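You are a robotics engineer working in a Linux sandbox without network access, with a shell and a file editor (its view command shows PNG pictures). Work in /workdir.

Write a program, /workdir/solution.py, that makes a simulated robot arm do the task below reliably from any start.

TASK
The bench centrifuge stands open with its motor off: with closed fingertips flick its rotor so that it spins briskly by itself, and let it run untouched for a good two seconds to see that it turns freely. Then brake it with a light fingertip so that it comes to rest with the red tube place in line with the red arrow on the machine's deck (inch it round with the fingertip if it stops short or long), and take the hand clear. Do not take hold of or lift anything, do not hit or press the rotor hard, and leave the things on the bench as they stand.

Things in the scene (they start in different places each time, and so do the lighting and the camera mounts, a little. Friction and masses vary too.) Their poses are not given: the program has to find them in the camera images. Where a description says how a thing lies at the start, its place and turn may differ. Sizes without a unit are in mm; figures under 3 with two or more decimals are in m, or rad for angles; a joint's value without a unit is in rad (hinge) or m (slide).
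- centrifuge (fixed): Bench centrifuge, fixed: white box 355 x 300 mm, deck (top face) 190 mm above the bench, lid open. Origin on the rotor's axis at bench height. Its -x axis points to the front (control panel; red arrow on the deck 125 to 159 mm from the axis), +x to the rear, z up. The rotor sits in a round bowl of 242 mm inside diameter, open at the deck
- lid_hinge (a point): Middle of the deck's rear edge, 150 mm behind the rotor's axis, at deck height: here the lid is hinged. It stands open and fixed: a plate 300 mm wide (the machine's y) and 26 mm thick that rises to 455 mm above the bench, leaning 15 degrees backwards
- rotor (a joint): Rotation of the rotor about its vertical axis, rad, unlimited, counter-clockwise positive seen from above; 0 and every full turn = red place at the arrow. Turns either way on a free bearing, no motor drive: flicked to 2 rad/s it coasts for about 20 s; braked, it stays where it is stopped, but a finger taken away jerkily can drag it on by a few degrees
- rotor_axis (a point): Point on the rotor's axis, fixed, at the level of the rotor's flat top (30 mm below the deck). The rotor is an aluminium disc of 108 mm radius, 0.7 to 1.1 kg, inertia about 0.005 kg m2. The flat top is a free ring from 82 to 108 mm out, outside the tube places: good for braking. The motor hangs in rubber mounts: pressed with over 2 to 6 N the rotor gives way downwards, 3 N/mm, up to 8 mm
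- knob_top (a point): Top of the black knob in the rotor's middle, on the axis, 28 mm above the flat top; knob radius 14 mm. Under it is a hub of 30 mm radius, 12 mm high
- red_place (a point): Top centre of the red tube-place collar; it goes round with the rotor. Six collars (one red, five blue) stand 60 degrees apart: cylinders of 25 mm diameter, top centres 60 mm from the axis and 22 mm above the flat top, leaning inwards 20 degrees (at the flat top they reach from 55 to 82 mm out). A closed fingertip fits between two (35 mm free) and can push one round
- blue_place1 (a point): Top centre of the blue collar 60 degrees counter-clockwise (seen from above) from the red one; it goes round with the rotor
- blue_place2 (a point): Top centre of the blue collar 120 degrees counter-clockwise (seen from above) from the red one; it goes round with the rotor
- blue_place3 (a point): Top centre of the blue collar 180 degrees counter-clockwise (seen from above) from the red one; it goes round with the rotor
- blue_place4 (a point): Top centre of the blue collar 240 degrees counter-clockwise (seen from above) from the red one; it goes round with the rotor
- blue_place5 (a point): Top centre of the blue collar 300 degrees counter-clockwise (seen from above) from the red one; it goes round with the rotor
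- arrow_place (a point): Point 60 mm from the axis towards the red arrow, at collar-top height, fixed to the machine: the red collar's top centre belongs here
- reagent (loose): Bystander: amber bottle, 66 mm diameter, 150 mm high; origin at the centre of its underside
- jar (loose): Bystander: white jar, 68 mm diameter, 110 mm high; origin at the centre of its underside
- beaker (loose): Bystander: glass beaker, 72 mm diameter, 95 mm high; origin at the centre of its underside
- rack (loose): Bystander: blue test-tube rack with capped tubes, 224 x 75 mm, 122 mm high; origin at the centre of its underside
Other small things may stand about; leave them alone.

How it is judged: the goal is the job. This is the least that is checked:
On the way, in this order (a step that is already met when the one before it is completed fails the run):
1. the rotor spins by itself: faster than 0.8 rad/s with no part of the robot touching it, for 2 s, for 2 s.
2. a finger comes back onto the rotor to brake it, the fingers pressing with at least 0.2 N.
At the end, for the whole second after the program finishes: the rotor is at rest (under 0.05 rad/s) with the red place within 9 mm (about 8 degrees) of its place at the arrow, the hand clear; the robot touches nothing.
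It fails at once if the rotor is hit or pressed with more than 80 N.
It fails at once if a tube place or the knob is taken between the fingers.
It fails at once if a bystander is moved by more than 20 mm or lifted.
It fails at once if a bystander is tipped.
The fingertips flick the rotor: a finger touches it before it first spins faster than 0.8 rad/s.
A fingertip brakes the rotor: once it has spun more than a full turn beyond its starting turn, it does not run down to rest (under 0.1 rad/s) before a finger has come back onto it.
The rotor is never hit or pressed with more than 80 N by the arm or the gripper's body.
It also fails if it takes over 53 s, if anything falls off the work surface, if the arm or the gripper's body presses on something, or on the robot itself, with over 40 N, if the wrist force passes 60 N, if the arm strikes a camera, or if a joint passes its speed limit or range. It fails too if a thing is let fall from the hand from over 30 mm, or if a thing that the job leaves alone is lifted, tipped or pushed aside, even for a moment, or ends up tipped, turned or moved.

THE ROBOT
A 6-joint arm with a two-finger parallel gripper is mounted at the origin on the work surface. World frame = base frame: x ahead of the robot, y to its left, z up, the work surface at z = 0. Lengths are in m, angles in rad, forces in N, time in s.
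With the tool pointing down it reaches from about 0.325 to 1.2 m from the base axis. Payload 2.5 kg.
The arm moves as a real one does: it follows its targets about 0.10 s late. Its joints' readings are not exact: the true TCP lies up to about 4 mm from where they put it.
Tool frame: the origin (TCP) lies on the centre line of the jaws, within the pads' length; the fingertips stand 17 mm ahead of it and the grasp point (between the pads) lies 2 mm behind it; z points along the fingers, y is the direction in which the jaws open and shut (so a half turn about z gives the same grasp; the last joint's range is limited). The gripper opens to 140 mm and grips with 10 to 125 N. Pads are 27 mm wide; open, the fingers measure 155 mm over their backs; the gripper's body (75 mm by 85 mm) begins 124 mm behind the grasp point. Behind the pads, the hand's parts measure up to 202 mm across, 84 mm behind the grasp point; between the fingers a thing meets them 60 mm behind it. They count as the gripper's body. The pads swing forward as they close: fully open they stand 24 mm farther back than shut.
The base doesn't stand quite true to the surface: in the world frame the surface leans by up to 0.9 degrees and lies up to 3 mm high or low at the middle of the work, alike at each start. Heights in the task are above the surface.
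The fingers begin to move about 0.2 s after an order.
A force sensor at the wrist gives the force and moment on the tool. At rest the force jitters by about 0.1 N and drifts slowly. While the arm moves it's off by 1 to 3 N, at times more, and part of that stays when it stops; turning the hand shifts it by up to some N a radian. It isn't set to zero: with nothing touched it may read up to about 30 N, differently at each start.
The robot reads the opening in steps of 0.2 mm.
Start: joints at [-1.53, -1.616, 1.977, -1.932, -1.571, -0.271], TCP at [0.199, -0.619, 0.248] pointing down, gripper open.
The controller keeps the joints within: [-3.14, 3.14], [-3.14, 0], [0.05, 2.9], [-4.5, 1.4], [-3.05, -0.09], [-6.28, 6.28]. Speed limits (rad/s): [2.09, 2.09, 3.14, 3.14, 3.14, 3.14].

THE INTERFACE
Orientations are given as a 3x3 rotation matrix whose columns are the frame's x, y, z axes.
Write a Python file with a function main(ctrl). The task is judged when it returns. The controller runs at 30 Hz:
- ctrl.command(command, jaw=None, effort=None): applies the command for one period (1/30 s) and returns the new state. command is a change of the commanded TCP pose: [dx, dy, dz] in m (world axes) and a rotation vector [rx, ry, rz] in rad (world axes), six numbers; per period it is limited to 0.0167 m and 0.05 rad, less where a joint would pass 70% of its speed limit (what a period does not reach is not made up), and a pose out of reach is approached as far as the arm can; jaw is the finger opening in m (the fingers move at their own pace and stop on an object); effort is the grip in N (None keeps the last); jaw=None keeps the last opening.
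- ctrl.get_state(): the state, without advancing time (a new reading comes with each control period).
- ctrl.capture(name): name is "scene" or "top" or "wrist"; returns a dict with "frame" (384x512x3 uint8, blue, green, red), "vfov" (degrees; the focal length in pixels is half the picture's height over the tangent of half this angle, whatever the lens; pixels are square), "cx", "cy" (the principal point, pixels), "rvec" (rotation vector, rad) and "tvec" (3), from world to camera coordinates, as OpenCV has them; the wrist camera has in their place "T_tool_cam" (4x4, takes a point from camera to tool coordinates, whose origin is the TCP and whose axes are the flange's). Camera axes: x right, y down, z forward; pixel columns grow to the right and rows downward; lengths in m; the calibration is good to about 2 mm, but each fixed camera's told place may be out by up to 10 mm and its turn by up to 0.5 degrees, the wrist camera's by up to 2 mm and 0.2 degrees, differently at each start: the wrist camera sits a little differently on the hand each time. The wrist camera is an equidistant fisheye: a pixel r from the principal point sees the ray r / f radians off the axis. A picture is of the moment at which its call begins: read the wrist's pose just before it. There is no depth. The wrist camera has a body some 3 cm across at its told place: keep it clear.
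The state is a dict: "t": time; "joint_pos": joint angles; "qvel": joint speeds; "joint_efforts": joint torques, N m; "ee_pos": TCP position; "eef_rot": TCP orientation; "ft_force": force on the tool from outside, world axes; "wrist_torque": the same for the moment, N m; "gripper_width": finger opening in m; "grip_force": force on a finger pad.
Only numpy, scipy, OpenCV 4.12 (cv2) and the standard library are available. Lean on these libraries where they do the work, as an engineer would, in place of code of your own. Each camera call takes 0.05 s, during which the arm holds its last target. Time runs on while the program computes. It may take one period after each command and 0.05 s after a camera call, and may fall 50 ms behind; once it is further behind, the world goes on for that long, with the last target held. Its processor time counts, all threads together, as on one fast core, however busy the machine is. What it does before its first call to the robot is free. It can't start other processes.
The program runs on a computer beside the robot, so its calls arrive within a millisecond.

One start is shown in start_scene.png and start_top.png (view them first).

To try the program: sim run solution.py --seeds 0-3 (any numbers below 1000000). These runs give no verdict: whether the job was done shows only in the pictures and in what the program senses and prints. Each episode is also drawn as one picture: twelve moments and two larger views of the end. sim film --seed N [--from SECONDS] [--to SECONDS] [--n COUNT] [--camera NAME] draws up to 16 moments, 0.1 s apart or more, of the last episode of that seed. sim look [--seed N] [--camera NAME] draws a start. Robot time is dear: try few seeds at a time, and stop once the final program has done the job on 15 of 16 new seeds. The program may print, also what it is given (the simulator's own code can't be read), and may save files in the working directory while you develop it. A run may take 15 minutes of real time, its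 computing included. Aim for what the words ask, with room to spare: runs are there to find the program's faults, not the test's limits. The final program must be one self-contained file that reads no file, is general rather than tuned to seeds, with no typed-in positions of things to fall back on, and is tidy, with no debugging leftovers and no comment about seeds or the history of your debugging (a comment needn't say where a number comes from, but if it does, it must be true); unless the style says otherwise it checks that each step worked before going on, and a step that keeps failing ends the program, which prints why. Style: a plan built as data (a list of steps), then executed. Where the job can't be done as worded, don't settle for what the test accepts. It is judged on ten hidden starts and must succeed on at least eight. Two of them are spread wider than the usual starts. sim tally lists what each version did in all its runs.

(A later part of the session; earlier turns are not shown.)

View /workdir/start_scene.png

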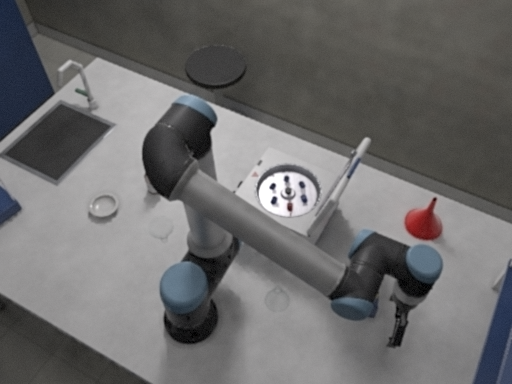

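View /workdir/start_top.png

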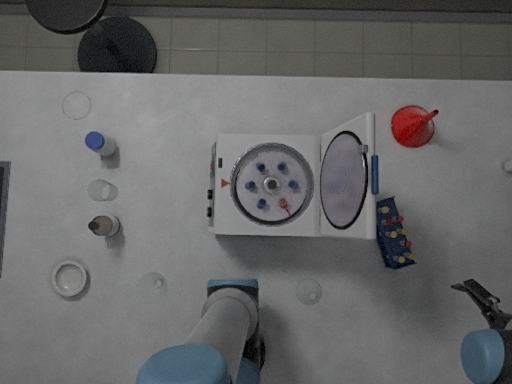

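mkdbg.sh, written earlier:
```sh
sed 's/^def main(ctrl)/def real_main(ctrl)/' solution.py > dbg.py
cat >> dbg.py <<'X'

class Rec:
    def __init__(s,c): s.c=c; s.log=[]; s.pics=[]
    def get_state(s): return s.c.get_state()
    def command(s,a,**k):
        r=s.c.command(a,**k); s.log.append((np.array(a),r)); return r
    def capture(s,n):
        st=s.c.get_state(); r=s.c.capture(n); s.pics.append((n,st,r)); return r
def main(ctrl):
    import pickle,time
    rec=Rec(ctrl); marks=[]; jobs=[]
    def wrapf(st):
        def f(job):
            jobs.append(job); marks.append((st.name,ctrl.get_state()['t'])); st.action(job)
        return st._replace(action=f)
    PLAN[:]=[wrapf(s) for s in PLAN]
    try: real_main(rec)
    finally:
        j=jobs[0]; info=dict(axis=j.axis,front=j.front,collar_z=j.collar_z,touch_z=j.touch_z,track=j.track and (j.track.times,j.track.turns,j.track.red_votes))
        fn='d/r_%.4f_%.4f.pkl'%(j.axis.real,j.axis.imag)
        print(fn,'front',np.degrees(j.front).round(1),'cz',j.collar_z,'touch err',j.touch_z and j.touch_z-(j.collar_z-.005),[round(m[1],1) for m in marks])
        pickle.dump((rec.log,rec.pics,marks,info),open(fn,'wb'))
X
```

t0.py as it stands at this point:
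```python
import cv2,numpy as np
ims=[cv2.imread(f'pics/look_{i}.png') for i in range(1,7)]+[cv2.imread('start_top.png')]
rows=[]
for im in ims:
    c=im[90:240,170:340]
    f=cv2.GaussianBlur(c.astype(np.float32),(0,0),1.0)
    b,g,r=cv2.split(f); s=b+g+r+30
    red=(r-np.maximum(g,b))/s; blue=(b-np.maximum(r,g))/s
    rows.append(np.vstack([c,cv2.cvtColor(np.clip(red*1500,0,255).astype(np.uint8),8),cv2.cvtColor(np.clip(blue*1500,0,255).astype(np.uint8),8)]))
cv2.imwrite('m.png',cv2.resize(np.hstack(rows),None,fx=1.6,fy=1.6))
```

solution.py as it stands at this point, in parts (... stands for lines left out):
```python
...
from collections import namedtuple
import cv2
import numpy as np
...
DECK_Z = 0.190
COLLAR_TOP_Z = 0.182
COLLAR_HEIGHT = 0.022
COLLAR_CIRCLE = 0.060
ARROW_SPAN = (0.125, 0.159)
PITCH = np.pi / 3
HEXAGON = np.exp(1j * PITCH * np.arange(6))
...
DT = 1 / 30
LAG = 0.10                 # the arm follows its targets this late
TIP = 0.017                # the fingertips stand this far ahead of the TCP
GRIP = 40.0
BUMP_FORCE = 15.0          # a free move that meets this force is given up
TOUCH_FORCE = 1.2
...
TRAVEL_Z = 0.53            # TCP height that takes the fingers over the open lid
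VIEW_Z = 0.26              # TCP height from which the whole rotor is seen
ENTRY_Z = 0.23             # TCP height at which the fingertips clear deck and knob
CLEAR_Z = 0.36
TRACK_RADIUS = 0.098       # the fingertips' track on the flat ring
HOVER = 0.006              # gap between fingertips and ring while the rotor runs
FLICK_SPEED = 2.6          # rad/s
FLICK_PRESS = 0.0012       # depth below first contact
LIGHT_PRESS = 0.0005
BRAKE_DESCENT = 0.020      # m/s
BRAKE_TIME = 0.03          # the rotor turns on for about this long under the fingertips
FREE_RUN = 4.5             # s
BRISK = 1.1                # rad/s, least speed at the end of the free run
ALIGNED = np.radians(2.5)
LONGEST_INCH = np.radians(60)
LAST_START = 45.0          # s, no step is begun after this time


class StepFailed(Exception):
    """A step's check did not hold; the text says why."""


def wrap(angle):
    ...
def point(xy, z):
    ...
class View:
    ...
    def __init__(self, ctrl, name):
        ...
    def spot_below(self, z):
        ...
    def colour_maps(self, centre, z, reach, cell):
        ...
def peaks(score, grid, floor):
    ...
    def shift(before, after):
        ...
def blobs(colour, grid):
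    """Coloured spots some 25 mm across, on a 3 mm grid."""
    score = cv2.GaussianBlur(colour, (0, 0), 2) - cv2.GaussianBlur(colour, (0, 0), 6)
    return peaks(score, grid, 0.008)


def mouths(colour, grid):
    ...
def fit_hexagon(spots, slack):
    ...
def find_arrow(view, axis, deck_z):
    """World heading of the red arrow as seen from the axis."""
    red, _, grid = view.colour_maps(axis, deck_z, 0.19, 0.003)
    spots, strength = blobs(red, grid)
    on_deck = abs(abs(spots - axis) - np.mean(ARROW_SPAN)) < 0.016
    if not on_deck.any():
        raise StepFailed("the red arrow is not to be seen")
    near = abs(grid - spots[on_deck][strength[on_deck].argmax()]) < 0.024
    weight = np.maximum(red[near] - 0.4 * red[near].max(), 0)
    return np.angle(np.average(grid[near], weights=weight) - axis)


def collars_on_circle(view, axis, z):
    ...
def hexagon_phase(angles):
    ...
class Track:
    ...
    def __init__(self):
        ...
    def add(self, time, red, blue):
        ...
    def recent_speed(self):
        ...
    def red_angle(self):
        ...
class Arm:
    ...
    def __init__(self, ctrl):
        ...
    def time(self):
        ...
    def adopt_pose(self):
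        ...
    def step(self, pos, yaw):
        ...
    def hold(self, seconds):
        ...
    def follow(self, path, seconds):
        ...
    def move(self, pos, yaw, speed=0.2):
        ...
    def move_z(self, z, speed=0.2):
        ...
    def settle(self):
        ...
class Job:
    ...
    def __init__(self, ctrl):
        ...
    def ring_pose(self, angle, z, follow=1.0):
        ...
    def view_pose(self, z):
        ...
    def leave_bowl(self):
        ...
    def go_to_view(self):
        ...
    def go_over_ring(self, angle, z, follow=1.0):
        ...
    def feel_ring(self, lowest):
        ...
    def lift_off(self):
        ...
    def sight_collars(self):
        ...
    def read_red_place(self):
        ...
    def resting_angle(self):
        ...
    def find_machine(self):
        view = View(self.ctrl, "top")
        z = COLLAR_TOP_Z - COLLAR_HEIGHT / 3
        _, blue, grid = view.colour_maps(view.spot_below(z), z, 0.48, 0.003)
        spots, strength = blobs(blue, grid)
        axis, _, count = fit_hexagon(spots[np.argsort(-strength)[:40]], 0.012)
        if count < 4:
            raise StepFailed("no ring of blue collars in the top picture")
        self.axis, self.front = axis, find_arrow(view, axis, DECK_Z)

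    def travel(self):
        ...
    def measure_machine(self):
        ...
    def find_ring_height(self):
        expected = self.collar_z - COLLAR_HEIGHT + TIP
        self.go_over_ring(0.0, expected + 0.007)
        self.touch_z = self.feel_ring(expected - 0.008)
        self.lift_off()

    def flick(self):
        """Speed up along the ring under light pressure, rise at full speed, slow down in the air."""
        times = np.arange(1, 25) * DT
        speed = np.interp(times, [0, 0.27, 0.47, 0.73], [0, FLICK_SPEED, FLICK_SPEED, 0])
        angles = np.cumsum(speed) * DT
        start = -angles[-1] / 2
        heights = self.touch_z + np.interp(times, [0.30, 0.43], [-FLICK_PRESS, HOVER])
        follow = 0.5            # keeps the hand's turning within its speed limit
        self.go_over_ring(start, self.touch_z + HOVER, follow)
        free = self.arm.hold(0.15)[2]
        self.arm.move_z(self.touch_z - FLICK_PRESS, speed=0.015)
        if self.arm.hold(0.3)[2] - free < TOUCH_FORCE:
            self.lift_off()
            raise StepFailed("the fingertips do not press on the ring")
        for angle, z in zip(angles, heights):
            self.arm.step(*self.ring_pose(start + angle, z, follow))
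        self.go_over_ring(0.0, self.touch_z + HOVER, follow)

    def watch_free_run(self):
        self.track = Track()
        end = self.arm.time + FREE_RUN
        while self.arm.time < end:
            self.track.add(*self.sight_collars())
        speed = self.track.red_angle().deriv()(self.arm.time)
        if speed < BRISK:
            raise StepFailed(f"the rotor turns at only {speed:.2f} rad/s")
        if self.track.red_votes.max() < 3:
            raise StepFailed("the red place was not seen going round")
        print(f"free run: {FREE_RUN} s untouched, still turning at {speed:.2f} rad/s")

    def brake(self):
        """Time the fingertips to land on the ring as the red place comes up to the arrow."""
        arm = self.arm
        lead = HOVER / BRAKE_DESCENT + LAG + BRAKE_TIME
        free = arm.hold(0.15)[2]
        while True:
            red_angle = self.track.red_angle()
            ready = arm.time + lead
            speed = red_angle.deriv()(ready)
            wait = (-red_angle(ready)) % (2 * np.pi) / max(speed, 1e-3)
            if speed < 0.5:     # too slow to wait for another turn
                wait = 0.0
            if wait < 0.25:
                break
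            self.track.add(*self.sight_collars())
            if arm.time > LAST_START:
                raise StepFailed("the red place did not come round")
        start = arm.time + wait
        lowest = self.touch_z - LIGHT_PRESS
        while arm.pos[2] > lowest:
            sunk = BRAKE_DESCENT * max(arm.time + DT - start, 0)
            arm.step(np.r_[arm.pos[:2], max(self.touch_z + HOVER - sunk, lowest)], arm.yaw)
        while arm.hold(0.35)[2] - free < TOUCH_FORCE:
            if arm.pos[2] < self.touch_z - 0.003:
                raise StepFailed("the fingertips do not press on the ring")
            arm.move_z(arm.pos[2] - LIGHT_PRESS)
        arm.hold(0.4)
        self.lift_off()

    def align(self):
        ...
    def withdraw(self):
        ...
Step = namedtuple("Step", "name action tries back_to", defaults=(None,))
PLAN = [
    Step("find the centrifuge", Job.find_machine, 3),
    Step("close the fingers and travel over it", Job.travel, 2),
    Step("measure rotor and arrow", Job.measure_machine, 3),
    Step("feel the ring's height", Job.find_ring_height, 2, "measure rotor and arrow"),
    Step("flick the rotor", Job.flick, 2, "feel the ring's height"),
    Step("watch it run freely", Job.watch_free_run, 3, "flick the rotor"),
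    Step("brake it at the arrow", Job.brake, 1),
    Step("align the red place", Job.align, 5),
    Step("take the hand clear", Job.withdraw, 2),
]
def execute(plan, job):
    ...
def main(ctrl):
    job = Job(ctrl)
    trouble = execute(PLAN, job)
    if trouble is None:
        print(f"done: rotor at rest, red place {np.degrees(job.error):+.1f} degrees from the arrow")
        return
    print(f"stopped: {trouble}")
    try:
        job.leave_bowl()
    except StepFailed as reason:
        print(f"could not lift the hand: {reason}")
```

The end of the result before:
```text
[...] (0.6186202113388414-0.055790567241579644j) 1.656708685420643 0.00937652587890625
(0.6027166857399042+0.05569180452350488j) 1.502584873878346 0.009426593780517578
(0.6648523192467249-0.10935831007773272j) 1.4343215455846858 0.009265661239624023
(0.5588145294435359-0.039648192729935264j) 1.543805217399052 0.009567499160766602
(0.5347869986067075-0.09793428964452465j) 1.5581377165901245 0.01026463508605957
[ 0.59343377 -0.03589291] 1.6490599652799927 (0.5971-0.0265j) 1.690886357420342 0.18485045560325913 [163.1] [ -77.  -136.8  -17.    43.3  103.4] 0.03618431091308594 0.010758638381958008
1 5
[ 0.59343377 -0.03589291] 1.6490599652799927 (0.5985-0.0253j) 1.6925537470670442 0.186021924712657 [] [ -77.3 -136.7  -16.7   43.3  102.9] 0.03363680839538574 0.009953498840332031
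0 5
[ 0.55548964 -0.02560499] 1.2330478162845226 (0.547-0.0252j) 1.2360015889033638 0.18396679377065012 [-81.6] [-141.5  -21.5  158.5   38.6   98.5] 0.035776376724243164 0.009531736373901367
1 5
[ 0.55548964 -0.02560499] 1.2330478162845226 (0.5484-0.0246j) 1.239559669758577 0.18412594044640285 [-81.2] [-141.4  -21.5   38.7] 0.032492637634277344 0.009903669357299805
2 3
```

```bash
cd /workdir; bash mkdbg.sh; sim run dbg.py --seeds 2
```

```text
seed 2: ran (31.62 s)
  peaks (forces smoothed over 0.04 s; joint_speed as a share of its limit): {'wrist_N': 7.46, 'joint_speed': 0.43}
  printed:
    free run: 4.5 s untouched, still turning at 1.77 rad/s
    braked -2.7 degrees from the arrow
    inched to +0.3 degrees from the arrow
    done: rotor at rest, red place +0.3 degrees from the arrow
    d/r_0.5468_-0.0249.pkl front 70.7 cz 0.18401844745985685 touch err -0.0013153638888825925 [0.0, 0.1, 4.0, 5.7, 9.9, 13.9, 18.4, 20.8, 29.2]
seed 2 drawn, picture: /workdir/pics/film_4_2.png
1 run
```

```bash
cd /workdir; cat > an.py <<'E'
import pickle,sys,numpy as np,cv2
log,pics,marks,info=pickle.load(open(sys.argv[1],'rb'))
t=np.array([s['t'] for a,s in log]);E=np.array([s['ee_pos'] for a,s in log]);F=np.array([s['ft_force'] for a,s in log]);F=F-np.median(F,0)
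rel=(E[:,0]+1j*E[:,1]-info['axis'])*np.exp(-1j*info['front'])
W,H=1900,230
def plot(ys,lo,hi,name,step):
    im=np.full((H,W,3),255,np.uint8);X=lambda t_:((t_-5)/(t[-1]-5)*(W-1));Y=lambda y:(hi-y)/(hi-lo)*H
    for v in np.arange(np.ceil(lo/step)*step,hi,step): cv2.line(im,(0,int(Y(v))),(W,int(Y(v))),(220,220,220));cv2.putText(im,'%g'%v,(0,int(Y(v))),0,.4,(0,0,0))
    for v in range(5,int(t[-1])+1): cv2.line(im,(int(X(v)),0),(int(X(v)),H),(220,220,220));cv2.putText(im,str(v),(int(X(v)),H-3),0,.4,(0,0,0))
    for (tt,y),c in zip(ys,[(0,0,255),(0,160,0),(255,0,0)]): cv2.polylines(im,[np.int32(np.c_[X(np.array(tt)),Y(np.clip(y,lo,hi))])],False,c)
    cv2.putText(im,name,(40,15),0,.5,(0,0,0));return im
tt,tu,v=info['track'];print(v,len(tt));p=np.polyfit(tt,tu,3);print('res deg',np.degrees(np.std(tu-np.polyval(p,tt))))
cv2.imwrite('m.png',np.vstack([plot([(t,(E[:,2]-info['touch_z'])*1e3)],-2.5,8,'z',1),plot([(t,F[:,i]) for i in range(3)],-4,12,'F',2),plot([(t,np.degrees(np.angle(rel))),(t,abs(rel)*1e3-98)],-40,40,'ang,r',10),plot([(tt[1:],np.diff(tu)/np.diff(tt))],0,3,'w',.5)]))
k=[i for i,p in enumerate(pics) if p[0]=='wrist'];sel=[k[i] for i in (1,6,12,18,-3,-1)]
ims=[pics[i][2]['frame'] for i in sel];cv2.imwrite('m2.png',np.vstack([np.hstack(ims[:3]),np.hstack(ims[3:])]))
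E
python3 an.py d/r_0.5468_-0.0249.pkl
```

View /workdir/m.png

View /workdir/m2.png

View /workdir/pics/film_4_2.png

```text
[ 0  0 47  0  0  0] 57
res deg 0.21190984591891152
```

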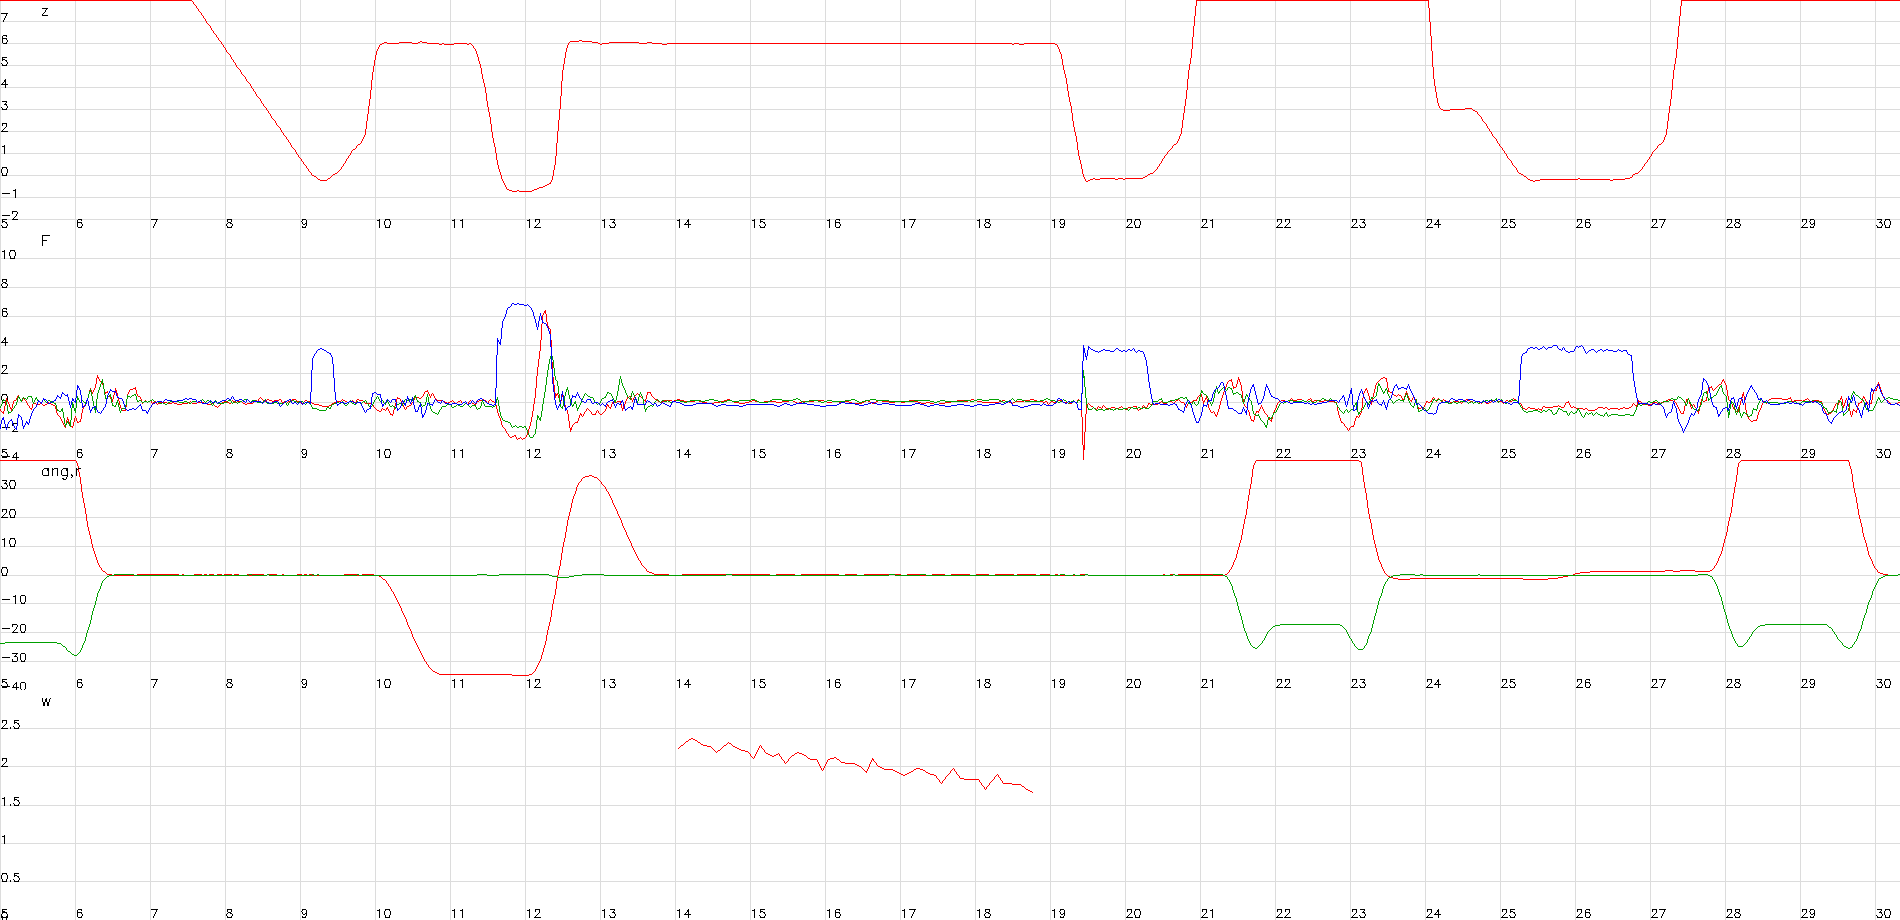

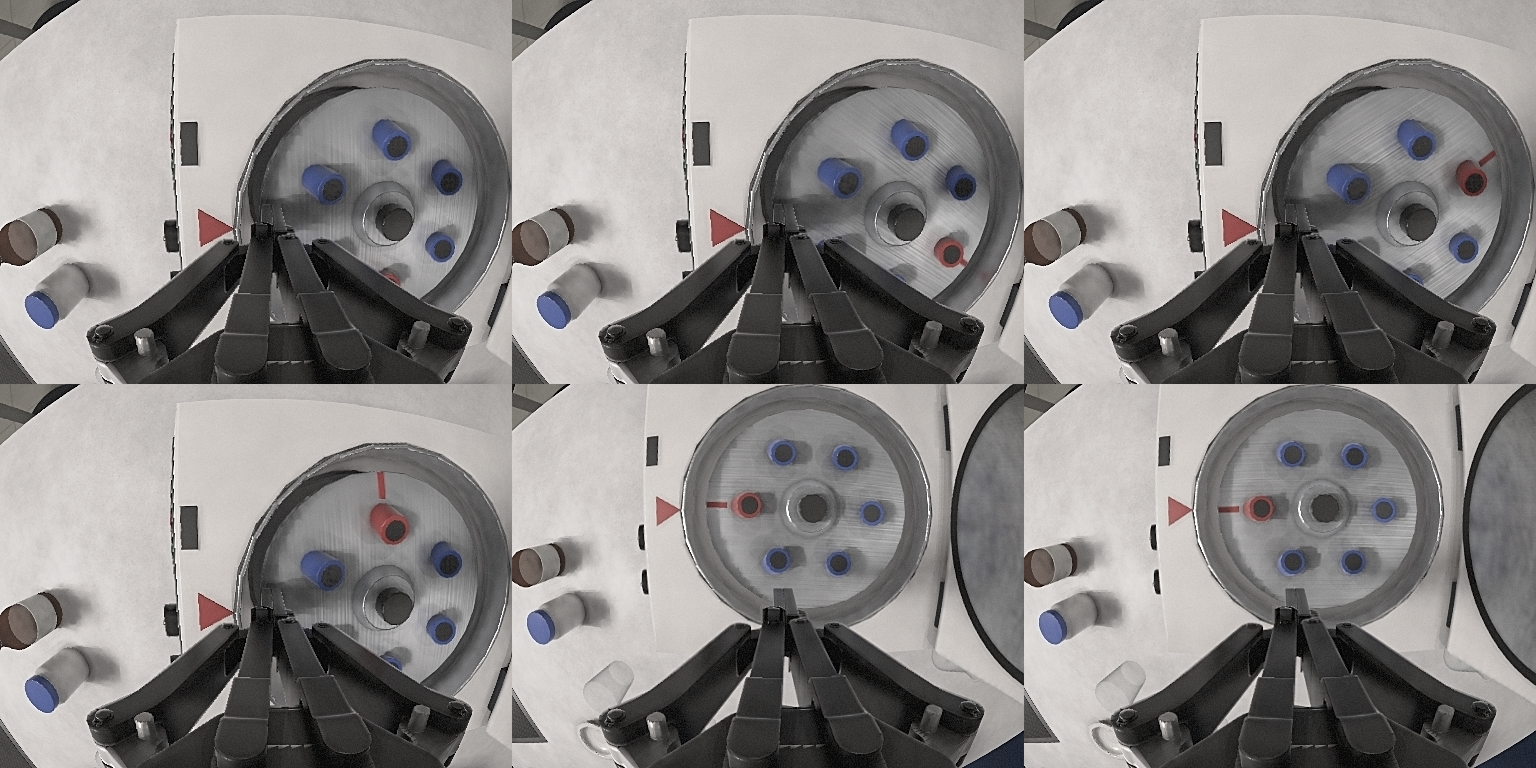

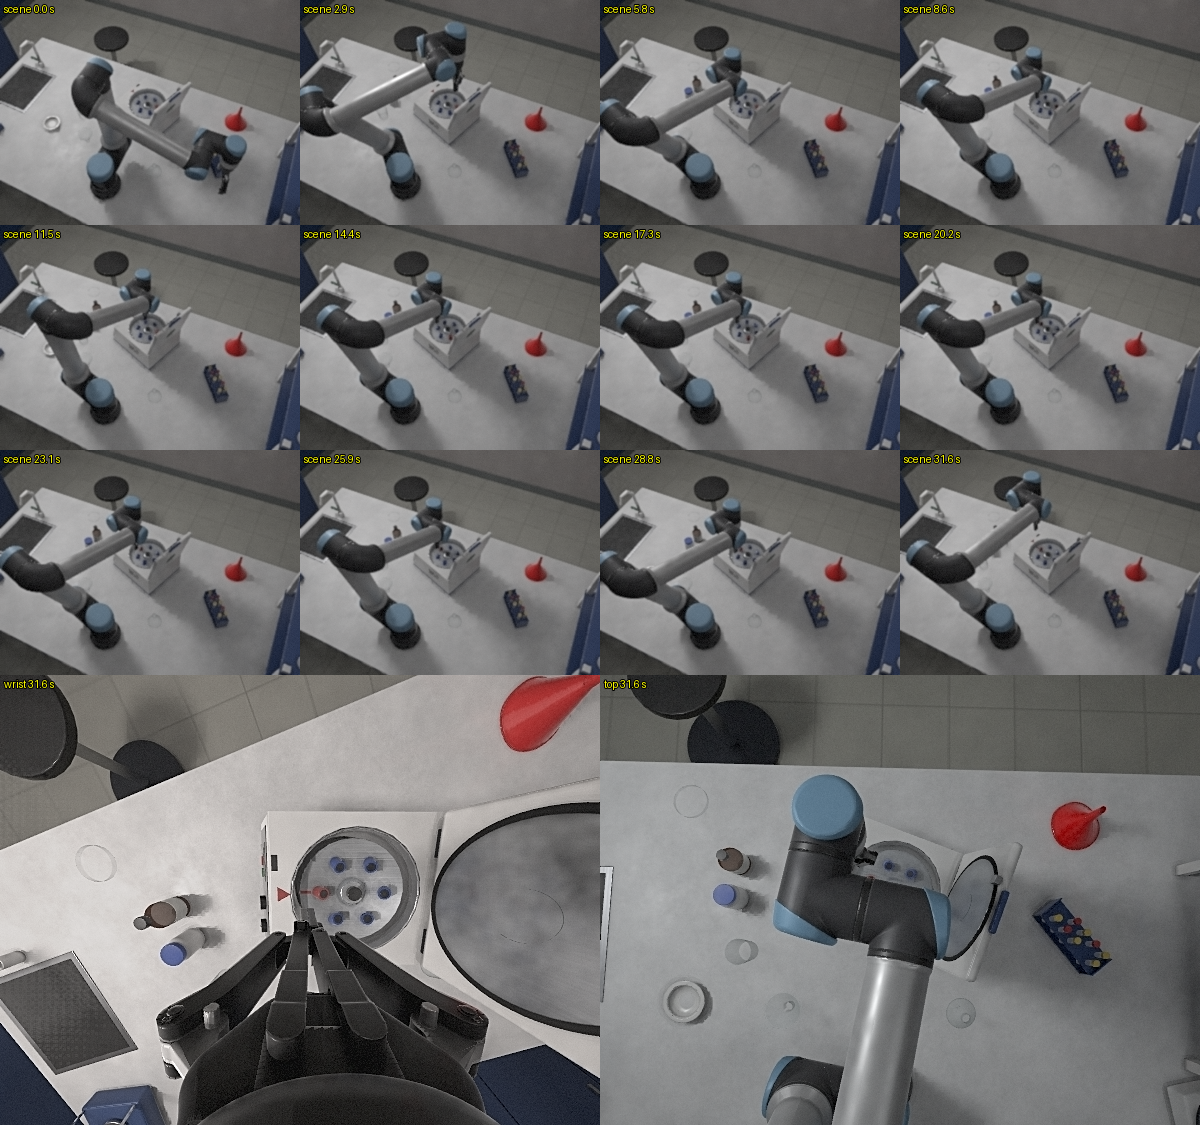

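```bash
cd /workdir; python3 - <<'E'
s=open('solution.py').read()
def r(a,b):
    global s
    assert s.count(a)==1,a
    s=s.replace(a,b)
r("BRAKE_TIME = 0.03          # the rotor turns on for about this long under the fingertips\n","")
r("HOVER / BRAKE_DESCENT + LAG + BRAKE_TIME","HOVER / BRAKE_DESCENT + LAG")
r("FREE_RUN = 4.5             # s","FREE_RUN = 3.2             # s for which the untouched rotor is watched")
r("BRISK = 1.1 ","BRISK = 1.0 ")
r("LAST_START = 45.0 ","LAST_START = 40.0 ")
r("""            speed = red_angle.deriv()(ready)
            wait = (-red_angle(ready)) % (2 * np.pi) / max(speed, 1e-3)
            if speed < 0.5:     # too slow to wait for another turn
                wait = 0.0
""","""            speed = red_angle.deriv()(ready)
            can_wait = speed > 0.5 and arm.time < LAST_START
            wait = (-red_angle(ready)) % (2 * np.pi) / speed if can_wait else 0.0
""")
r("""            if arm.time > LAST_START:
                raise StepFailed("the red place did not come round")
""","")
r("""        job.leave_bowl()
    except""","""        job.arm.move_z(max(job.arm.pos[2], CLEAR_Z))
    except""")
r("free run: {FREE_RUN} s untouched, still","free run: watched for {FREE_RUN} s, still")
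open('solution.py','w').write(s)
E
bash mkdbg.sh; sim run dbg.py --seeds 4-7
```

```text
seed 4: ran (25.87 s)
  peaks (forces smoothed over 0.04 s; joint_speed as a share of its limit): {'wrist_N': 9.02, 'joint_speed': 0.45}
  printed:
    free run: watched for 3.2 s, still turning at 1.79 rad/s
    braked -0.4 degrees from the arrow
    done: rotor at rest, red place -0.4 degrees from the arrow
    d/r_0.6054_0.0748.pkl front 87.2 cz 0.18358562780632925 touch err -0.0005479819172791167 [0.0, 0.1, 4.3, 6.0, 10.1, 14.1, 17.4, 21.5, 23.5]
seed 5: ran (27.27 s)
  peaks (forces smoothed over 0.04 s; joint_speed as a share of its limit): {'wrist_N': 9.02, 'joint_speed': 0.44}
  printed:
    free run: watched for 3.2 s, still turning at 1.82 rad/s
    braked -0.6 degrees from the arrow
    done: rotor at rest, red place -0.6 degrees from the arrow
    d/r_0.6490_-0.1095.pkl front 81.4 cz 0.1846335335425192 touch err -0.0008732304478502873 [0.0, 0.1, 3.8, 5.5, 9.7, 13.7, 16.9, 22.9, 24.9]
seed 6: ran (24.23 s)
  peaks (forces smoothed over 0.04 s; joint_speed as a share of its limit): {'wrist_N': 8.44, 'joint_speed': 0.46}
  printed:
    free run: watched for 3.2 s, still turning at 1.92 rad/s
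    braked -0.5 degrees from the arrow
    done: rotor at rest, red place -0.5 degrees from the arrow
    d/r_0.5605_-0.0424.pkl front 89.0 cz 0.18569778402464865 touch err -0.003170086700840652 [0.0, 0.1, 3.8, 5.5, 10.1, 14.1, 17.4, 19.9, 21.9]
seed 7: ran (26.5 s)
  peaks (forces smoothed over 0.04 s; joint_speed as a share of its limit): {'wrist_N': 7.18, 'joint_speed': 0.48}
  printed:
    free run: watched for 3.2 s, still turning at 1.97 rad/s
    braked +0.2 degrees from the arrow
    done: rotor at rest, red place +0.2 degrees from the arrow
    d/r_0.5671_0.1262.pkl front 105.2 cz 0.18479864618848174 touch err -0.002517089994455879 [0.0, 0.1, 4.3, 6.0, 10.5, 14.5, 17.8, 22.2, 24.1]
seed 4 drawn, picture: /workdir/pics/film_8_4.png
seed 5 drawn, picture: /workdir/pics/film_8_5.png
seed 6 drawn, picture: /workdir/pics/film_8_6.png
seed 7 drawn, picture: /workdir/pics/film_8_7.png
4 run
```

```bash
cd /workdir; sed -i 's/self.feel_ring(expected - 0.008)/self.feel_ring(expected - 0.011)/' solution.py
mkdir -p tops; for s in $(seq 20 43); do f=$(sim look --seed $s --camera top | sed 's/picture: //'); cp $f tops/$s.png; done
cat > t3.py <<'E'
import pickle,glob,cv2,numpy as np
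from solution import *
class C:
    def __init__(s,st,c): s.st,s.c=st,c
    def get_state(s): return s.st
    def capture(s,n): return s.c
rng=np.random.default_rng(0)
def pale(f,k): g=f.mean(2,keepdims=True); return g+(f-g)*k
V={'id':lambda f:f,'dark':lambda f:f*.4+rng.normal(0,3,f.shape),'bright':lambda f:f*1.7,'warm':lambda f:f*[.75,1,1.2],'cold':lambda f:f*[1.2,1,.75],'pale':lambda f:pale(f,.45),'blur':lambda f:cv2.GaussianBlur(f,(0,0),1.5)}
def mod(c,k): return dict(c,frame=np.uint8(np.clip(V[k](np.float32(c['frame'])),0,255)))
s,c=pickle.load(open(glob.glob('d/p0*')[0],'rb'));c=c['top'];th=[]
for f in sorted(glob.glob('tops/*')):
  c['frame']=cv2.imread(f);out=[];th.append(c['frame'][40:300,110:430])
  for k in V:
    j=Job(C(s,mod(c,k)))
    try:
        j.find_machine()
        if k=='id': a,fr=j.axis,j.front
        elif abs(j.axis-a)>.005 or abs(j.front-fr)>.04: out.append((k,j.axis-a,j.front-fr))
    except StepFailed as e: out.append((k,str(e)))
  print(f,np.round(a,3),np.degrees(fr).round(),out)
cv2.imwrite('m.png',np.vstack([np.hstack(th[i:i+6]) for i in range(0,24,6)]))
for f in glob.glob('d/r_*'):
  log,pics,marks,info=pickle.load(open(f,'rb'));print(f)
  for k in V:
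    j=Job(C(pics[1][1],mod(pics[1][2],k)));j.axis=info['axis']+.012;j.go_to_view=lambda:0
    try: j.measure_machine()
    except StepFailed as e: print(k,e);continue
    T=Track();n=0
    for _,st,c in pics[2:40]:
        r,b=collars_on_circle(View(C(st,mod(c,k)),'wrist'),j.axis,j.collar_z);T.add(st['t'],r-j.front,b-j.front)
    try: print('  ',k,round(abs(j.axis-info['axis'])*1e3,1),round((j.collar_z-info['collar_z'])*1e3,1),np.degrees(j.front-info['front']).round(1),len(T.times),T.red_votes,np.degrees(wrap(T.red_angle()(st['t']+.6))).round(1))
    except StepFailed as e: print(k,e)
E
python3 t3.py
```

View /workdir/m.png

```bash
cd /workdir; bash mkdbg.sh; python3 - <<'E'
s=open('dbg.py').read()
open('f1.py','w').write(s.replace("(-red_angle(ready)) %","(1.45-red_angle(ready)) %"))
open('f2.py','w').write(s.replace("        angles = np.cumsum(speed) * DT\n","        angles = np.cumsum(speed) * DT * (1 if self.track else 0.4)\n"))
E
sim run f1.py --seeds 8; sim run f2.py --seeds 9
```

```text
tops/20.png (0.522+0.063j) 94.0 []
tops/21.png (0.618-0.027j) 69.0 []
tops/22.png (0.585-0.084j) 104.0 []
tops/23.png (0.63+0.039j) 105.0 []
tops/24.png (0.618-0.181j) 90.0 []
tops/25.png (0.603-0.22j) 78.0 []
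tops/26.png (0.52-0.066j) 99.0 []
tops/27.png (0.589-0.125j) 106.0 []
tops/28.png (0.53+0.114j) 115.0 []
tops/29.png (0.565-0.033j) 82.0 []
tops/30.png (0.47-0.08j) 101.0 []
tops/31.png (0.583-0.071j) 112.0 []
tops/32.png (0.592-0.139j) 104.0 []
tops/33.png (0.525+0.029j) 113.0 []
tops/34.png (0.626+0.033j) 84.0 []
tops/35.png (0.628-0.088j) 98.0 []
tops/36.png (0.535-0.062j) 77.0 []
tops/37.png (0.547-0.155j) 113.0 []
tops/38.png (0.604-0.053j) 101.0 []
tops/39.png (0.644-0.023j) 78.0 [('dark', 'the red arrow is not to be seen')]
tops/40.png (0.532-0.001j) 76.0 []
tops/41.png (0.587+0.05j) 135.0 []
tops/42.png (0.612-0.152j) 80.0 []
tops/43.png (0.553-0.104j) 93.0 []
d/r_0.5605_-0.0424.pkl
   id 0.0 0.1 -0.0 38 [ 0  0  0 29  0  0] -71.6
   dark 0.1 0.0 -0.2 38 [ 0  0  0 29  0  0] -71.4
   bright 0.1 -0.2 0.0 38 [ 0  0  0 29  0  0] -71.7
   warm 0.0 0.1 -0.0 38 [ 0  0  0 29  0  0] -71.6
   cold 0.0 0.2 -0.0 38 [ 0  0  0 29  0  0] -71.6
   pale 0.0 0.1 -0.0 38 [ 0  0  0 27  0  0] -71.6
   blur 0.2 0.4 -0.0 38 [ 0  0  0 28  0  0] -71.4
d/r_0.5671_0.1262.pkl
   id 0.0 0.2 0.0 38 [28  0  0  0  0  0] 102.8
   dark 0.1 -0.1 0.2 38 [27  0  0  0  0  0] 102.7
   bright 0.1 -0.1 0.0 38 [28  0  0  0  0  0] 102.8
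   warm 0.0 0.2 0.0 38 [28  0  0  0  0  0] 102.8
   cold 0.0 0.2 0.0 38 [28  0  0  0  0  0] 102.8
   pale 0.0 0.2 0.0 38 [25  0  0  0  0  0] 103.3
   blur 0.1 0.2 0.0 38 [27  0  0  0  0  0] 103.1
d/r_0.5468_-0.0249.pkl
   id 0.0 -0.2 0.0 38 [ 0  0 28  0  0  0] 176.2
   dark 0.1 -0.8 -0.0 38 [ 0  0 27  0  0  0] 175.9
   bright 0.3 -0.8 0.0 38 [ 0  0 28  0  0  0] 176.1
   warm 0.0 -0.2 0.0 38 [ 0  0 28  0  0  0] 176.2
   cold 0.0 -0.2 0.0 38 [ 0  0 28  0  0  0] 176.2
   pale 0.1 -0.3 0.0 38 [ 0  0 26  0  0  0] 176.2
   blur 0.1 0.3 0.0 38 [ 0  0 27  0  0  0] 176.3
d/r_0.6490_-0.1095.pkl
   id 0.0 0.2 0.0 38 [ 0  0  0  0  0 28] 5.6
   dark 0.1 0.4 0.2 38 [ 0  0  0  0  0 28] 6.1
   bright 0.1 -0.1 -0.0 38 [ 0  0  0  0  0 28] 5.6
   warm 0.0 0.2 0.0 38 [ 0  0  0  0  0 28] 5.6
   cold 0.0 0.2 0.0 38 [ 0  0  0  0  0 28] 5.6
   pale 0.0 0.2 0.0 38 [ 0  0  0  0  0 28] 5.9
   blur 0.2 0.6 0.0 38 [ 0  0  0  0  0 28] 5.8
d/r_0.6054_0.0748.pkl
   id 0.0 0.1 -0.0 38 [ 0  0 26  0  0  0] 150.1
   dark 0.1 -0.1 0.2 38 [ 0  0 26  0  0  0] 149.5
   bright 0.3 -0.4 0.1 38 [ 0  0 25  0  0  0] 149.7
   warm 0.0 0.1 -0.0 38 [ 0  0 26  0  0  0] 150.1
   cold 0.0 0.1 -0.0 38 [ 0  0 26  0  0  0] 150.0
   pale 0.0 0.2 -0.0 38 [ 0  0 25  0  0  0] 150.4
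   blur 0.1 0.4 0.0 38 [ 0  0 25  0  0  0] 150.2
```

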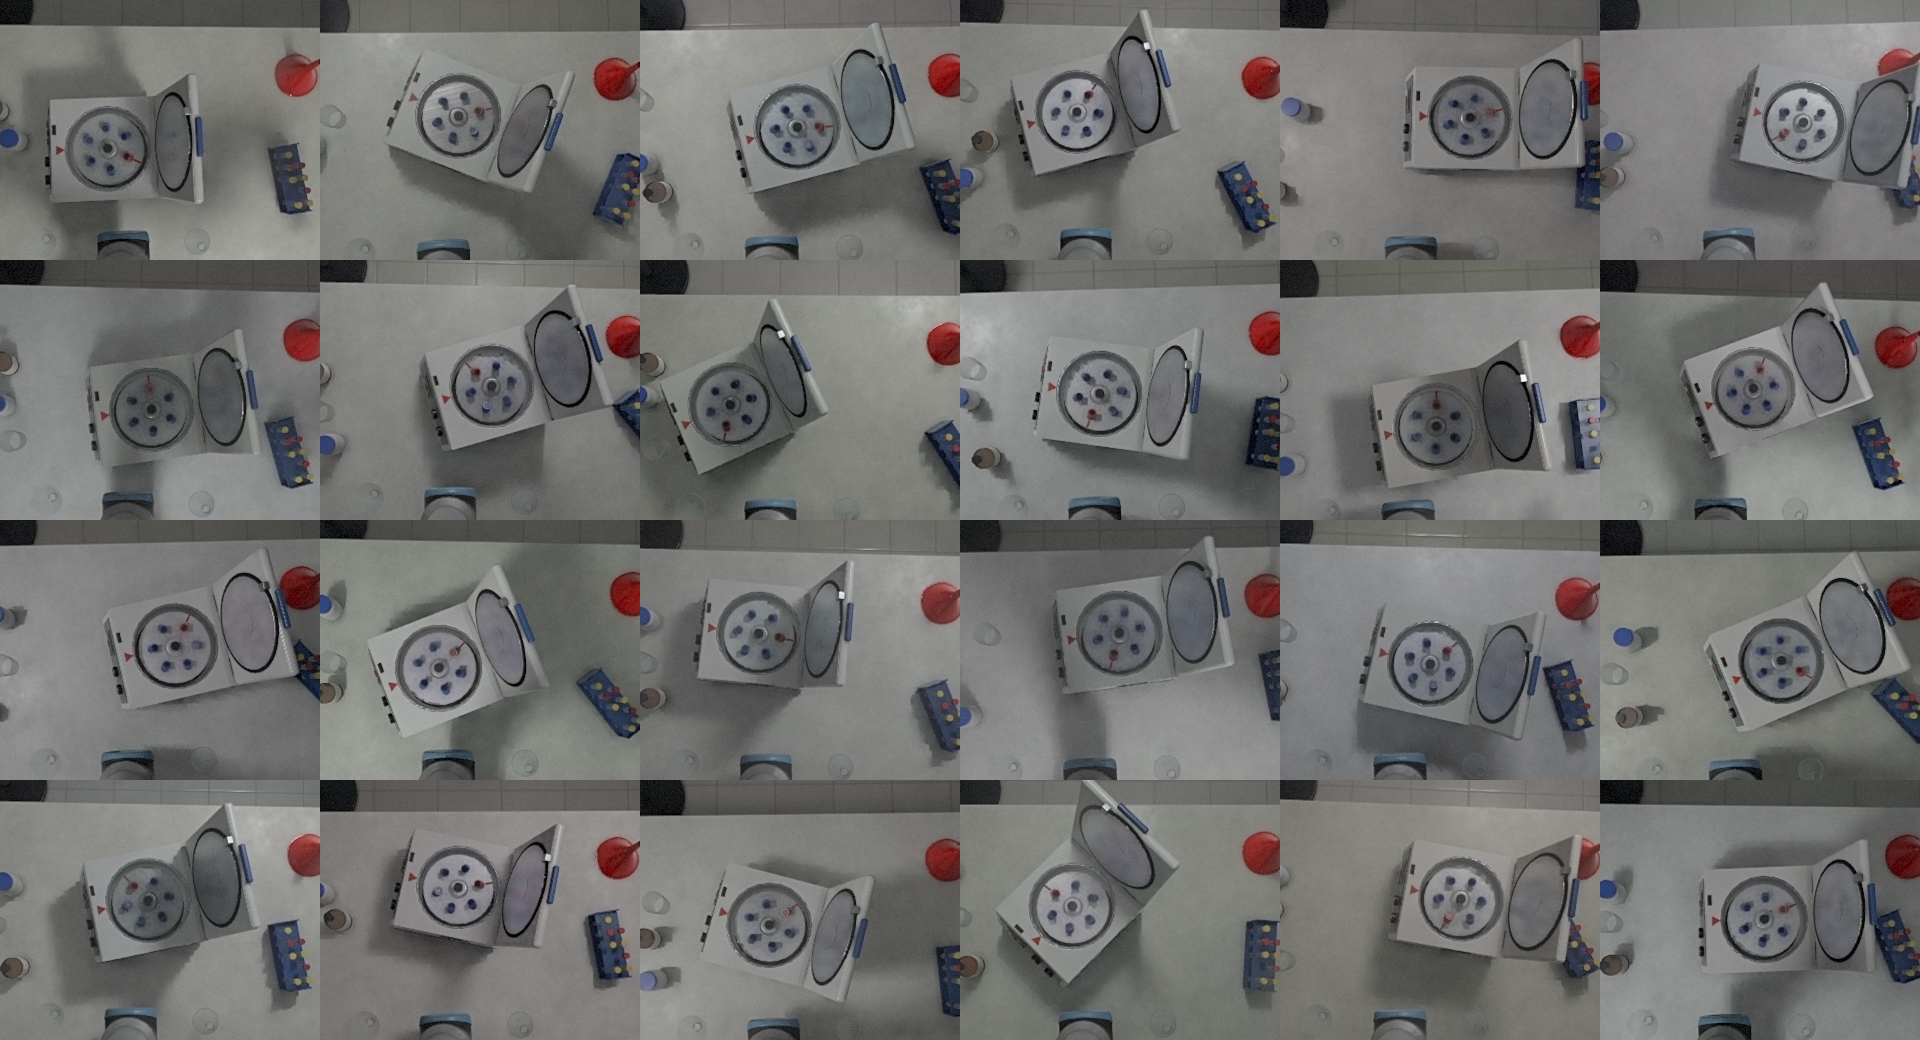

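```text
seed 8: ran (41.62 s)
  peaks (forces smoothed over 0.04 s; joint_speed as a share of its limit): {'wrist_N': 9.29, 'joint_speed': 0.5}
  printed:
    free run: watched for 3.2 s, still turning at 1.86 rad/s
    braked +82.5 degrees from the arrow
    inched to +23.6 degrees from the arrow
    align the red place: the red place is +23.6 degrees from the arrow; trying again
    inched to +0.8 degrees from the arrow
    done: rotor at rest, red place +0.8 degrees from the arrow
    d/r_0.5296_0.0683.pkl front 112.9 cz 0.18459824644242534 touch err -0.002865671525049518 [0.0, 0.1, 4.0, 5.7, 10.3, 14.3, 17.6, 21.5, 32.0, 39.2]
seed 8 drawn, picture: /workdir/pics/film_9_8.png
1 run
seed 9: ran (32.23 s)
  peaks (forces smoothed over 0.04 s; joint_speed as a share of its limit): {'wrist_N': 7.68, 'joint_speed': 0.47}
  printed:
    watch it run freely: the rotor turns at only 0.66 rad/s; trying again
    free run: watched for 3.2 s, still turning at 2.00 rad/s
    braked +0.4 degrees from the arrow
    done: rotor at rest, red place +0.4 degrees from the arrow
    d/r_0.6160_0.0298.pkl front 102.2 cz 0.18569292078618405 touch err -0.002850190617438464 [0.0, 0.1, 4.1, 5.8, 10.3, 13.6, 16.9, 20.9, 24.1, 27.9, 29.9]
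seed 9 drawn, picture: /workdir/pics/film_10_9.png
1 run
```

```bash
cd /workdir; cat > t4.py <<'E'
exec(open('t3.py').read().split("for f in sorted")[0])
import solution
for w in (1,1.3,1.6,2):
  def blobs(colour, grid):
    return peaks(cv2.GaussianBlur(colour, (0, 0), 2) - w*cv2.GaussianBlur(colour, (0, 0), 6), grid, 0.008)
  solution.blobs=blobs;bad=[];n=[]
  for f in sorted(glob.glob('tops/*')):
    c['frame']=cv2.imread(f);j=Job(C(s,c));j.find_machine();a=j.axis
    v=View(j.ctrl,'top');_,b,g=v.colour_maps(v.spot_below(.175),.175,.48,.003);n.append(len(blobs(b,g)[0]))
    for k in list(V)+['dark']*12:
      j=Job(C(s,mod(c,k)))
      try: j.find_machine(); assert abs(j.axis-a)<.005
      except Exception as e:
        v=View(j.ctrl,'top');_,b,g=v.colour_maps(v.spot_below(.175),.175,.48,.003);sp,st=blobs(b,g)
        bad.append((f[5:7],k,np.round(fit_hexagon(sp[np.argsort(-st)[:40]],.012)[0],2)))
  print(w,np.mean(n),bad)
E
python3 t4.py
```

```text
1 20.375 [('21', 'dark', np.complex128(0.61-0.03j)), ('24', 'dark', np.complex128(0.99+0.33j)), ('24', 'dark', np.complex128(0.95+0.36j)), ('25', 'dark', np.complex128(0.94+0.33j)), ('26', 'dark', np.complex128(0.43-0.47j)), ('28', 'dark', np.complex128(0.53+0.12j)), ('28', 'dark', np.complex128(0.94+0.32j)), ('35', 'dark', np.complex128(0.74-0.06j)), ('35', 'dark', np.complex128(0.56-0.07j)), ('36', 'dark', np.complex128(0.43-0.43j)), ('36', 'dark', np.complex128(0.48-0.47j)), ('39', 'dark', np.complex128(0.51-0.47j)), ('39', 'dark', np.complex128(0.45-0.48j))]
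1.3 16.791666666666668 [('24', 'dark', np.complex128(0.62-0.18j)), ('26', 'dark', np.complex128(0.42-0.5j)), ('27', 'dark', np.complex128(0.59-0.13j)), ('35', 'dark', np.complex128(0.63-0.09j)), ('38', 'dark', np.complex128(0.48-0.45j)), ('39', 'dark', np.complex128(0.53-0.44j)), ('41', 'pale', np.complex128(0.59+0.05j))]
Traceback (most recent call last):
  File "/workdir/t4.py", line 8, in <module>
    c['frame']=cv2.imread(f);j=Job(C(s,c));j.find_machine();a=j.axis
                                           ~~~~~~~~~~~~~~^^
  File "/workdir/solution.py", line 384, in find_machine
    raise StepFailed("no ring of blue collars in the top picture")
solution.StepFailed: no ring of blue collars in the top picture
```

```bash
cd /workdir; python3 - <<'E'
s=open('solution.py').read()
def r(a,b):
    global s
    assert s.count(a)==1,a
    s=s.replace(a,b)
r('''    """Coloured spots some 25 mm across, on a 3 mm grid."""
    score = cv2.GaussianBlur(colour, (0, 0), 2) - cv2.GaussianBlur(colour, (0, 0), 6)
    return peaks(score, grid, 0.008)
''','''    """Coloured spots some 25 mm across, on a 3 mm grid, strongest first."""
    score = cv2.GaussianBlur(colour, (0, 0), 2) - cv2.GaussianBlur(colour, (0, 0), 6)
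    spots, strength = peaks(score, grid, 0.008)
    return spots[np.argsort(-strength)]
''')
r('''    spots, strength = blobs(red, grid)
    on_deck''','''    spots = blobs(red, grid)
    on_deck''')
r("spots[on_deck][strength[on_deck].argmax()]","spots[on_deck][0]")
r('''        _, blue, grid = view.colour_maps(view.spot_below(z), z, 0.48, 0.003)
        spots, strength = blobs(blue, grid)
        axis, _, count = fit_hexagon(spots[np.argsort(-strength)[:40]], 0.012)
        if count < 4:
            raise StepFailed("no ring of blue collars in the top picture")
''','''        red, blue, grid = view.colour_maps(view.spot_below(z), z, 0.48, 0.003)
        axis, _, count = fit_hexagon(np.r_[blobs(red, grid)[:15], blobs(blue, grid)[:30]], 0.012)
        if count < 5:
            raise StepFailed("no ring of collars in the top picture")
''')
open('solution.py','w').write(s)
E
cat > t4.py <<'E'
exec(open('t3.py').read().split("for f in sorted")[0])
bad=[];N=0
for f in sorted(glob.glob('tops/*'))+[f'pics/look_{i}.png' for i in range(1,7)]+['start_top.png']:
    c['frame']=cv2.imread(f);j=Job(C(s,c));j.find_machine();a=j.axis;fr=j.front;print(np.round(a,2),round(np.degrees(fr)),end=';')
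    for k in list(V)+['dark']*12:
      j=Job(C(s,mod(c,k)));N+=1
      try: j.find_machine(); assert abs(j.axis-a)<.008 and abs(j.front-fr)<.08,(j.axis-a,j.front-fr)
      except Exception as e: bad.append((f,k,e))
print('\n',N,bad)
E
python3 t4.py; bash mkdbg.sh; sim run dbg.py --seeds 41; sim run dbg.py --seeds 25
```

```text
(0.52+0.06j) 94;(0.62-0.03j) 69;(0.59-0.08j) 105;(0.63+0.04j) 105;(0.62-0.18j) 90;(0.6-0.22j) 78;(0.52-0.07j) 99;(0.59-0.13j) 106;(0.53+0.11j) 115;(0.57-0.03j) 83;(0.47-0.08j) 100;(0.58-0.07j) 112;(0.59-0.14j) 104;(0.53+0.03j) 113;(0.63+0.03j) 84;(0.63-0.09j) 98;(0.53-0.06j) 77;(0.55-0.16j) 113;(0.6-0.05j) 101;(0.64-0.02j) 78;(0.53-0j) 76;(0.59+0.05j) 135;(0.61-0.15j) 80;(0.55-0.1j) 94;(0.59-0.02j) 99;(0.55-0.03j) 70;(0.62-0.06j) 95;(0.6+0.06j) 86;(0.66-0.11j) 82;(0.56-0.04j) 88;(0.53-0.1j) 89;
 589 [('tops/21.png', 'dark', StepFailed('no ring of collars in the top picture')), ('pics/look_6.png', 'dark', StepFailed('no ring of collars in the top picture'))]
seed 41: ran (25.33 s)
  peaks (forces smoothed over 0.04 s; joint_speed as a share of its limit): {'wrist_N': 10.22, 'joint_speed': 0.56}
  printed:
    free run: watched for 3.2 s, still turning at 1.86 rad/s
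    braked -0.8 degrees from the arrow
    done: rotor at rest, red place -0.8 degrees from the arrow
    d/r_0.5656_0.0524.pkl front 135.7 cz 0.186929995451332 touch err -0.0052057298016303655 [0.0, 0.1, 4.0, 5.7, 10.7, 14.7, 17.9, 21.0, 23.0]
seed 41 drawn, picture: /workdir/pics/film_11_41.png
1 run
seed 25: ran (23.22 s)
  peaks (forces smoothed over 0.04 s; joint_speed as a share of its limit): {'wrist_N': 10.12, 'joint_speed': 0.47}
  printed:
    free run: watched for 3.2 s, still turning at 1.74 rad/s
    braked -0.7 degrees from the arrow
    done: rotor at rest, red place -0.7 degrees from the arrow
    d/r_0.5735_-0.2191.pkl front 77.1 cz 0.18515350499154054 touch err -0.001990996972634329 [0.0, 0.1, 3.4, 5.1, 9.5, 13.5, 16.8, 18.9, 20.9]
seed 25 drawn, picture: /workdir/pics/film_12_25.png
1 run
```

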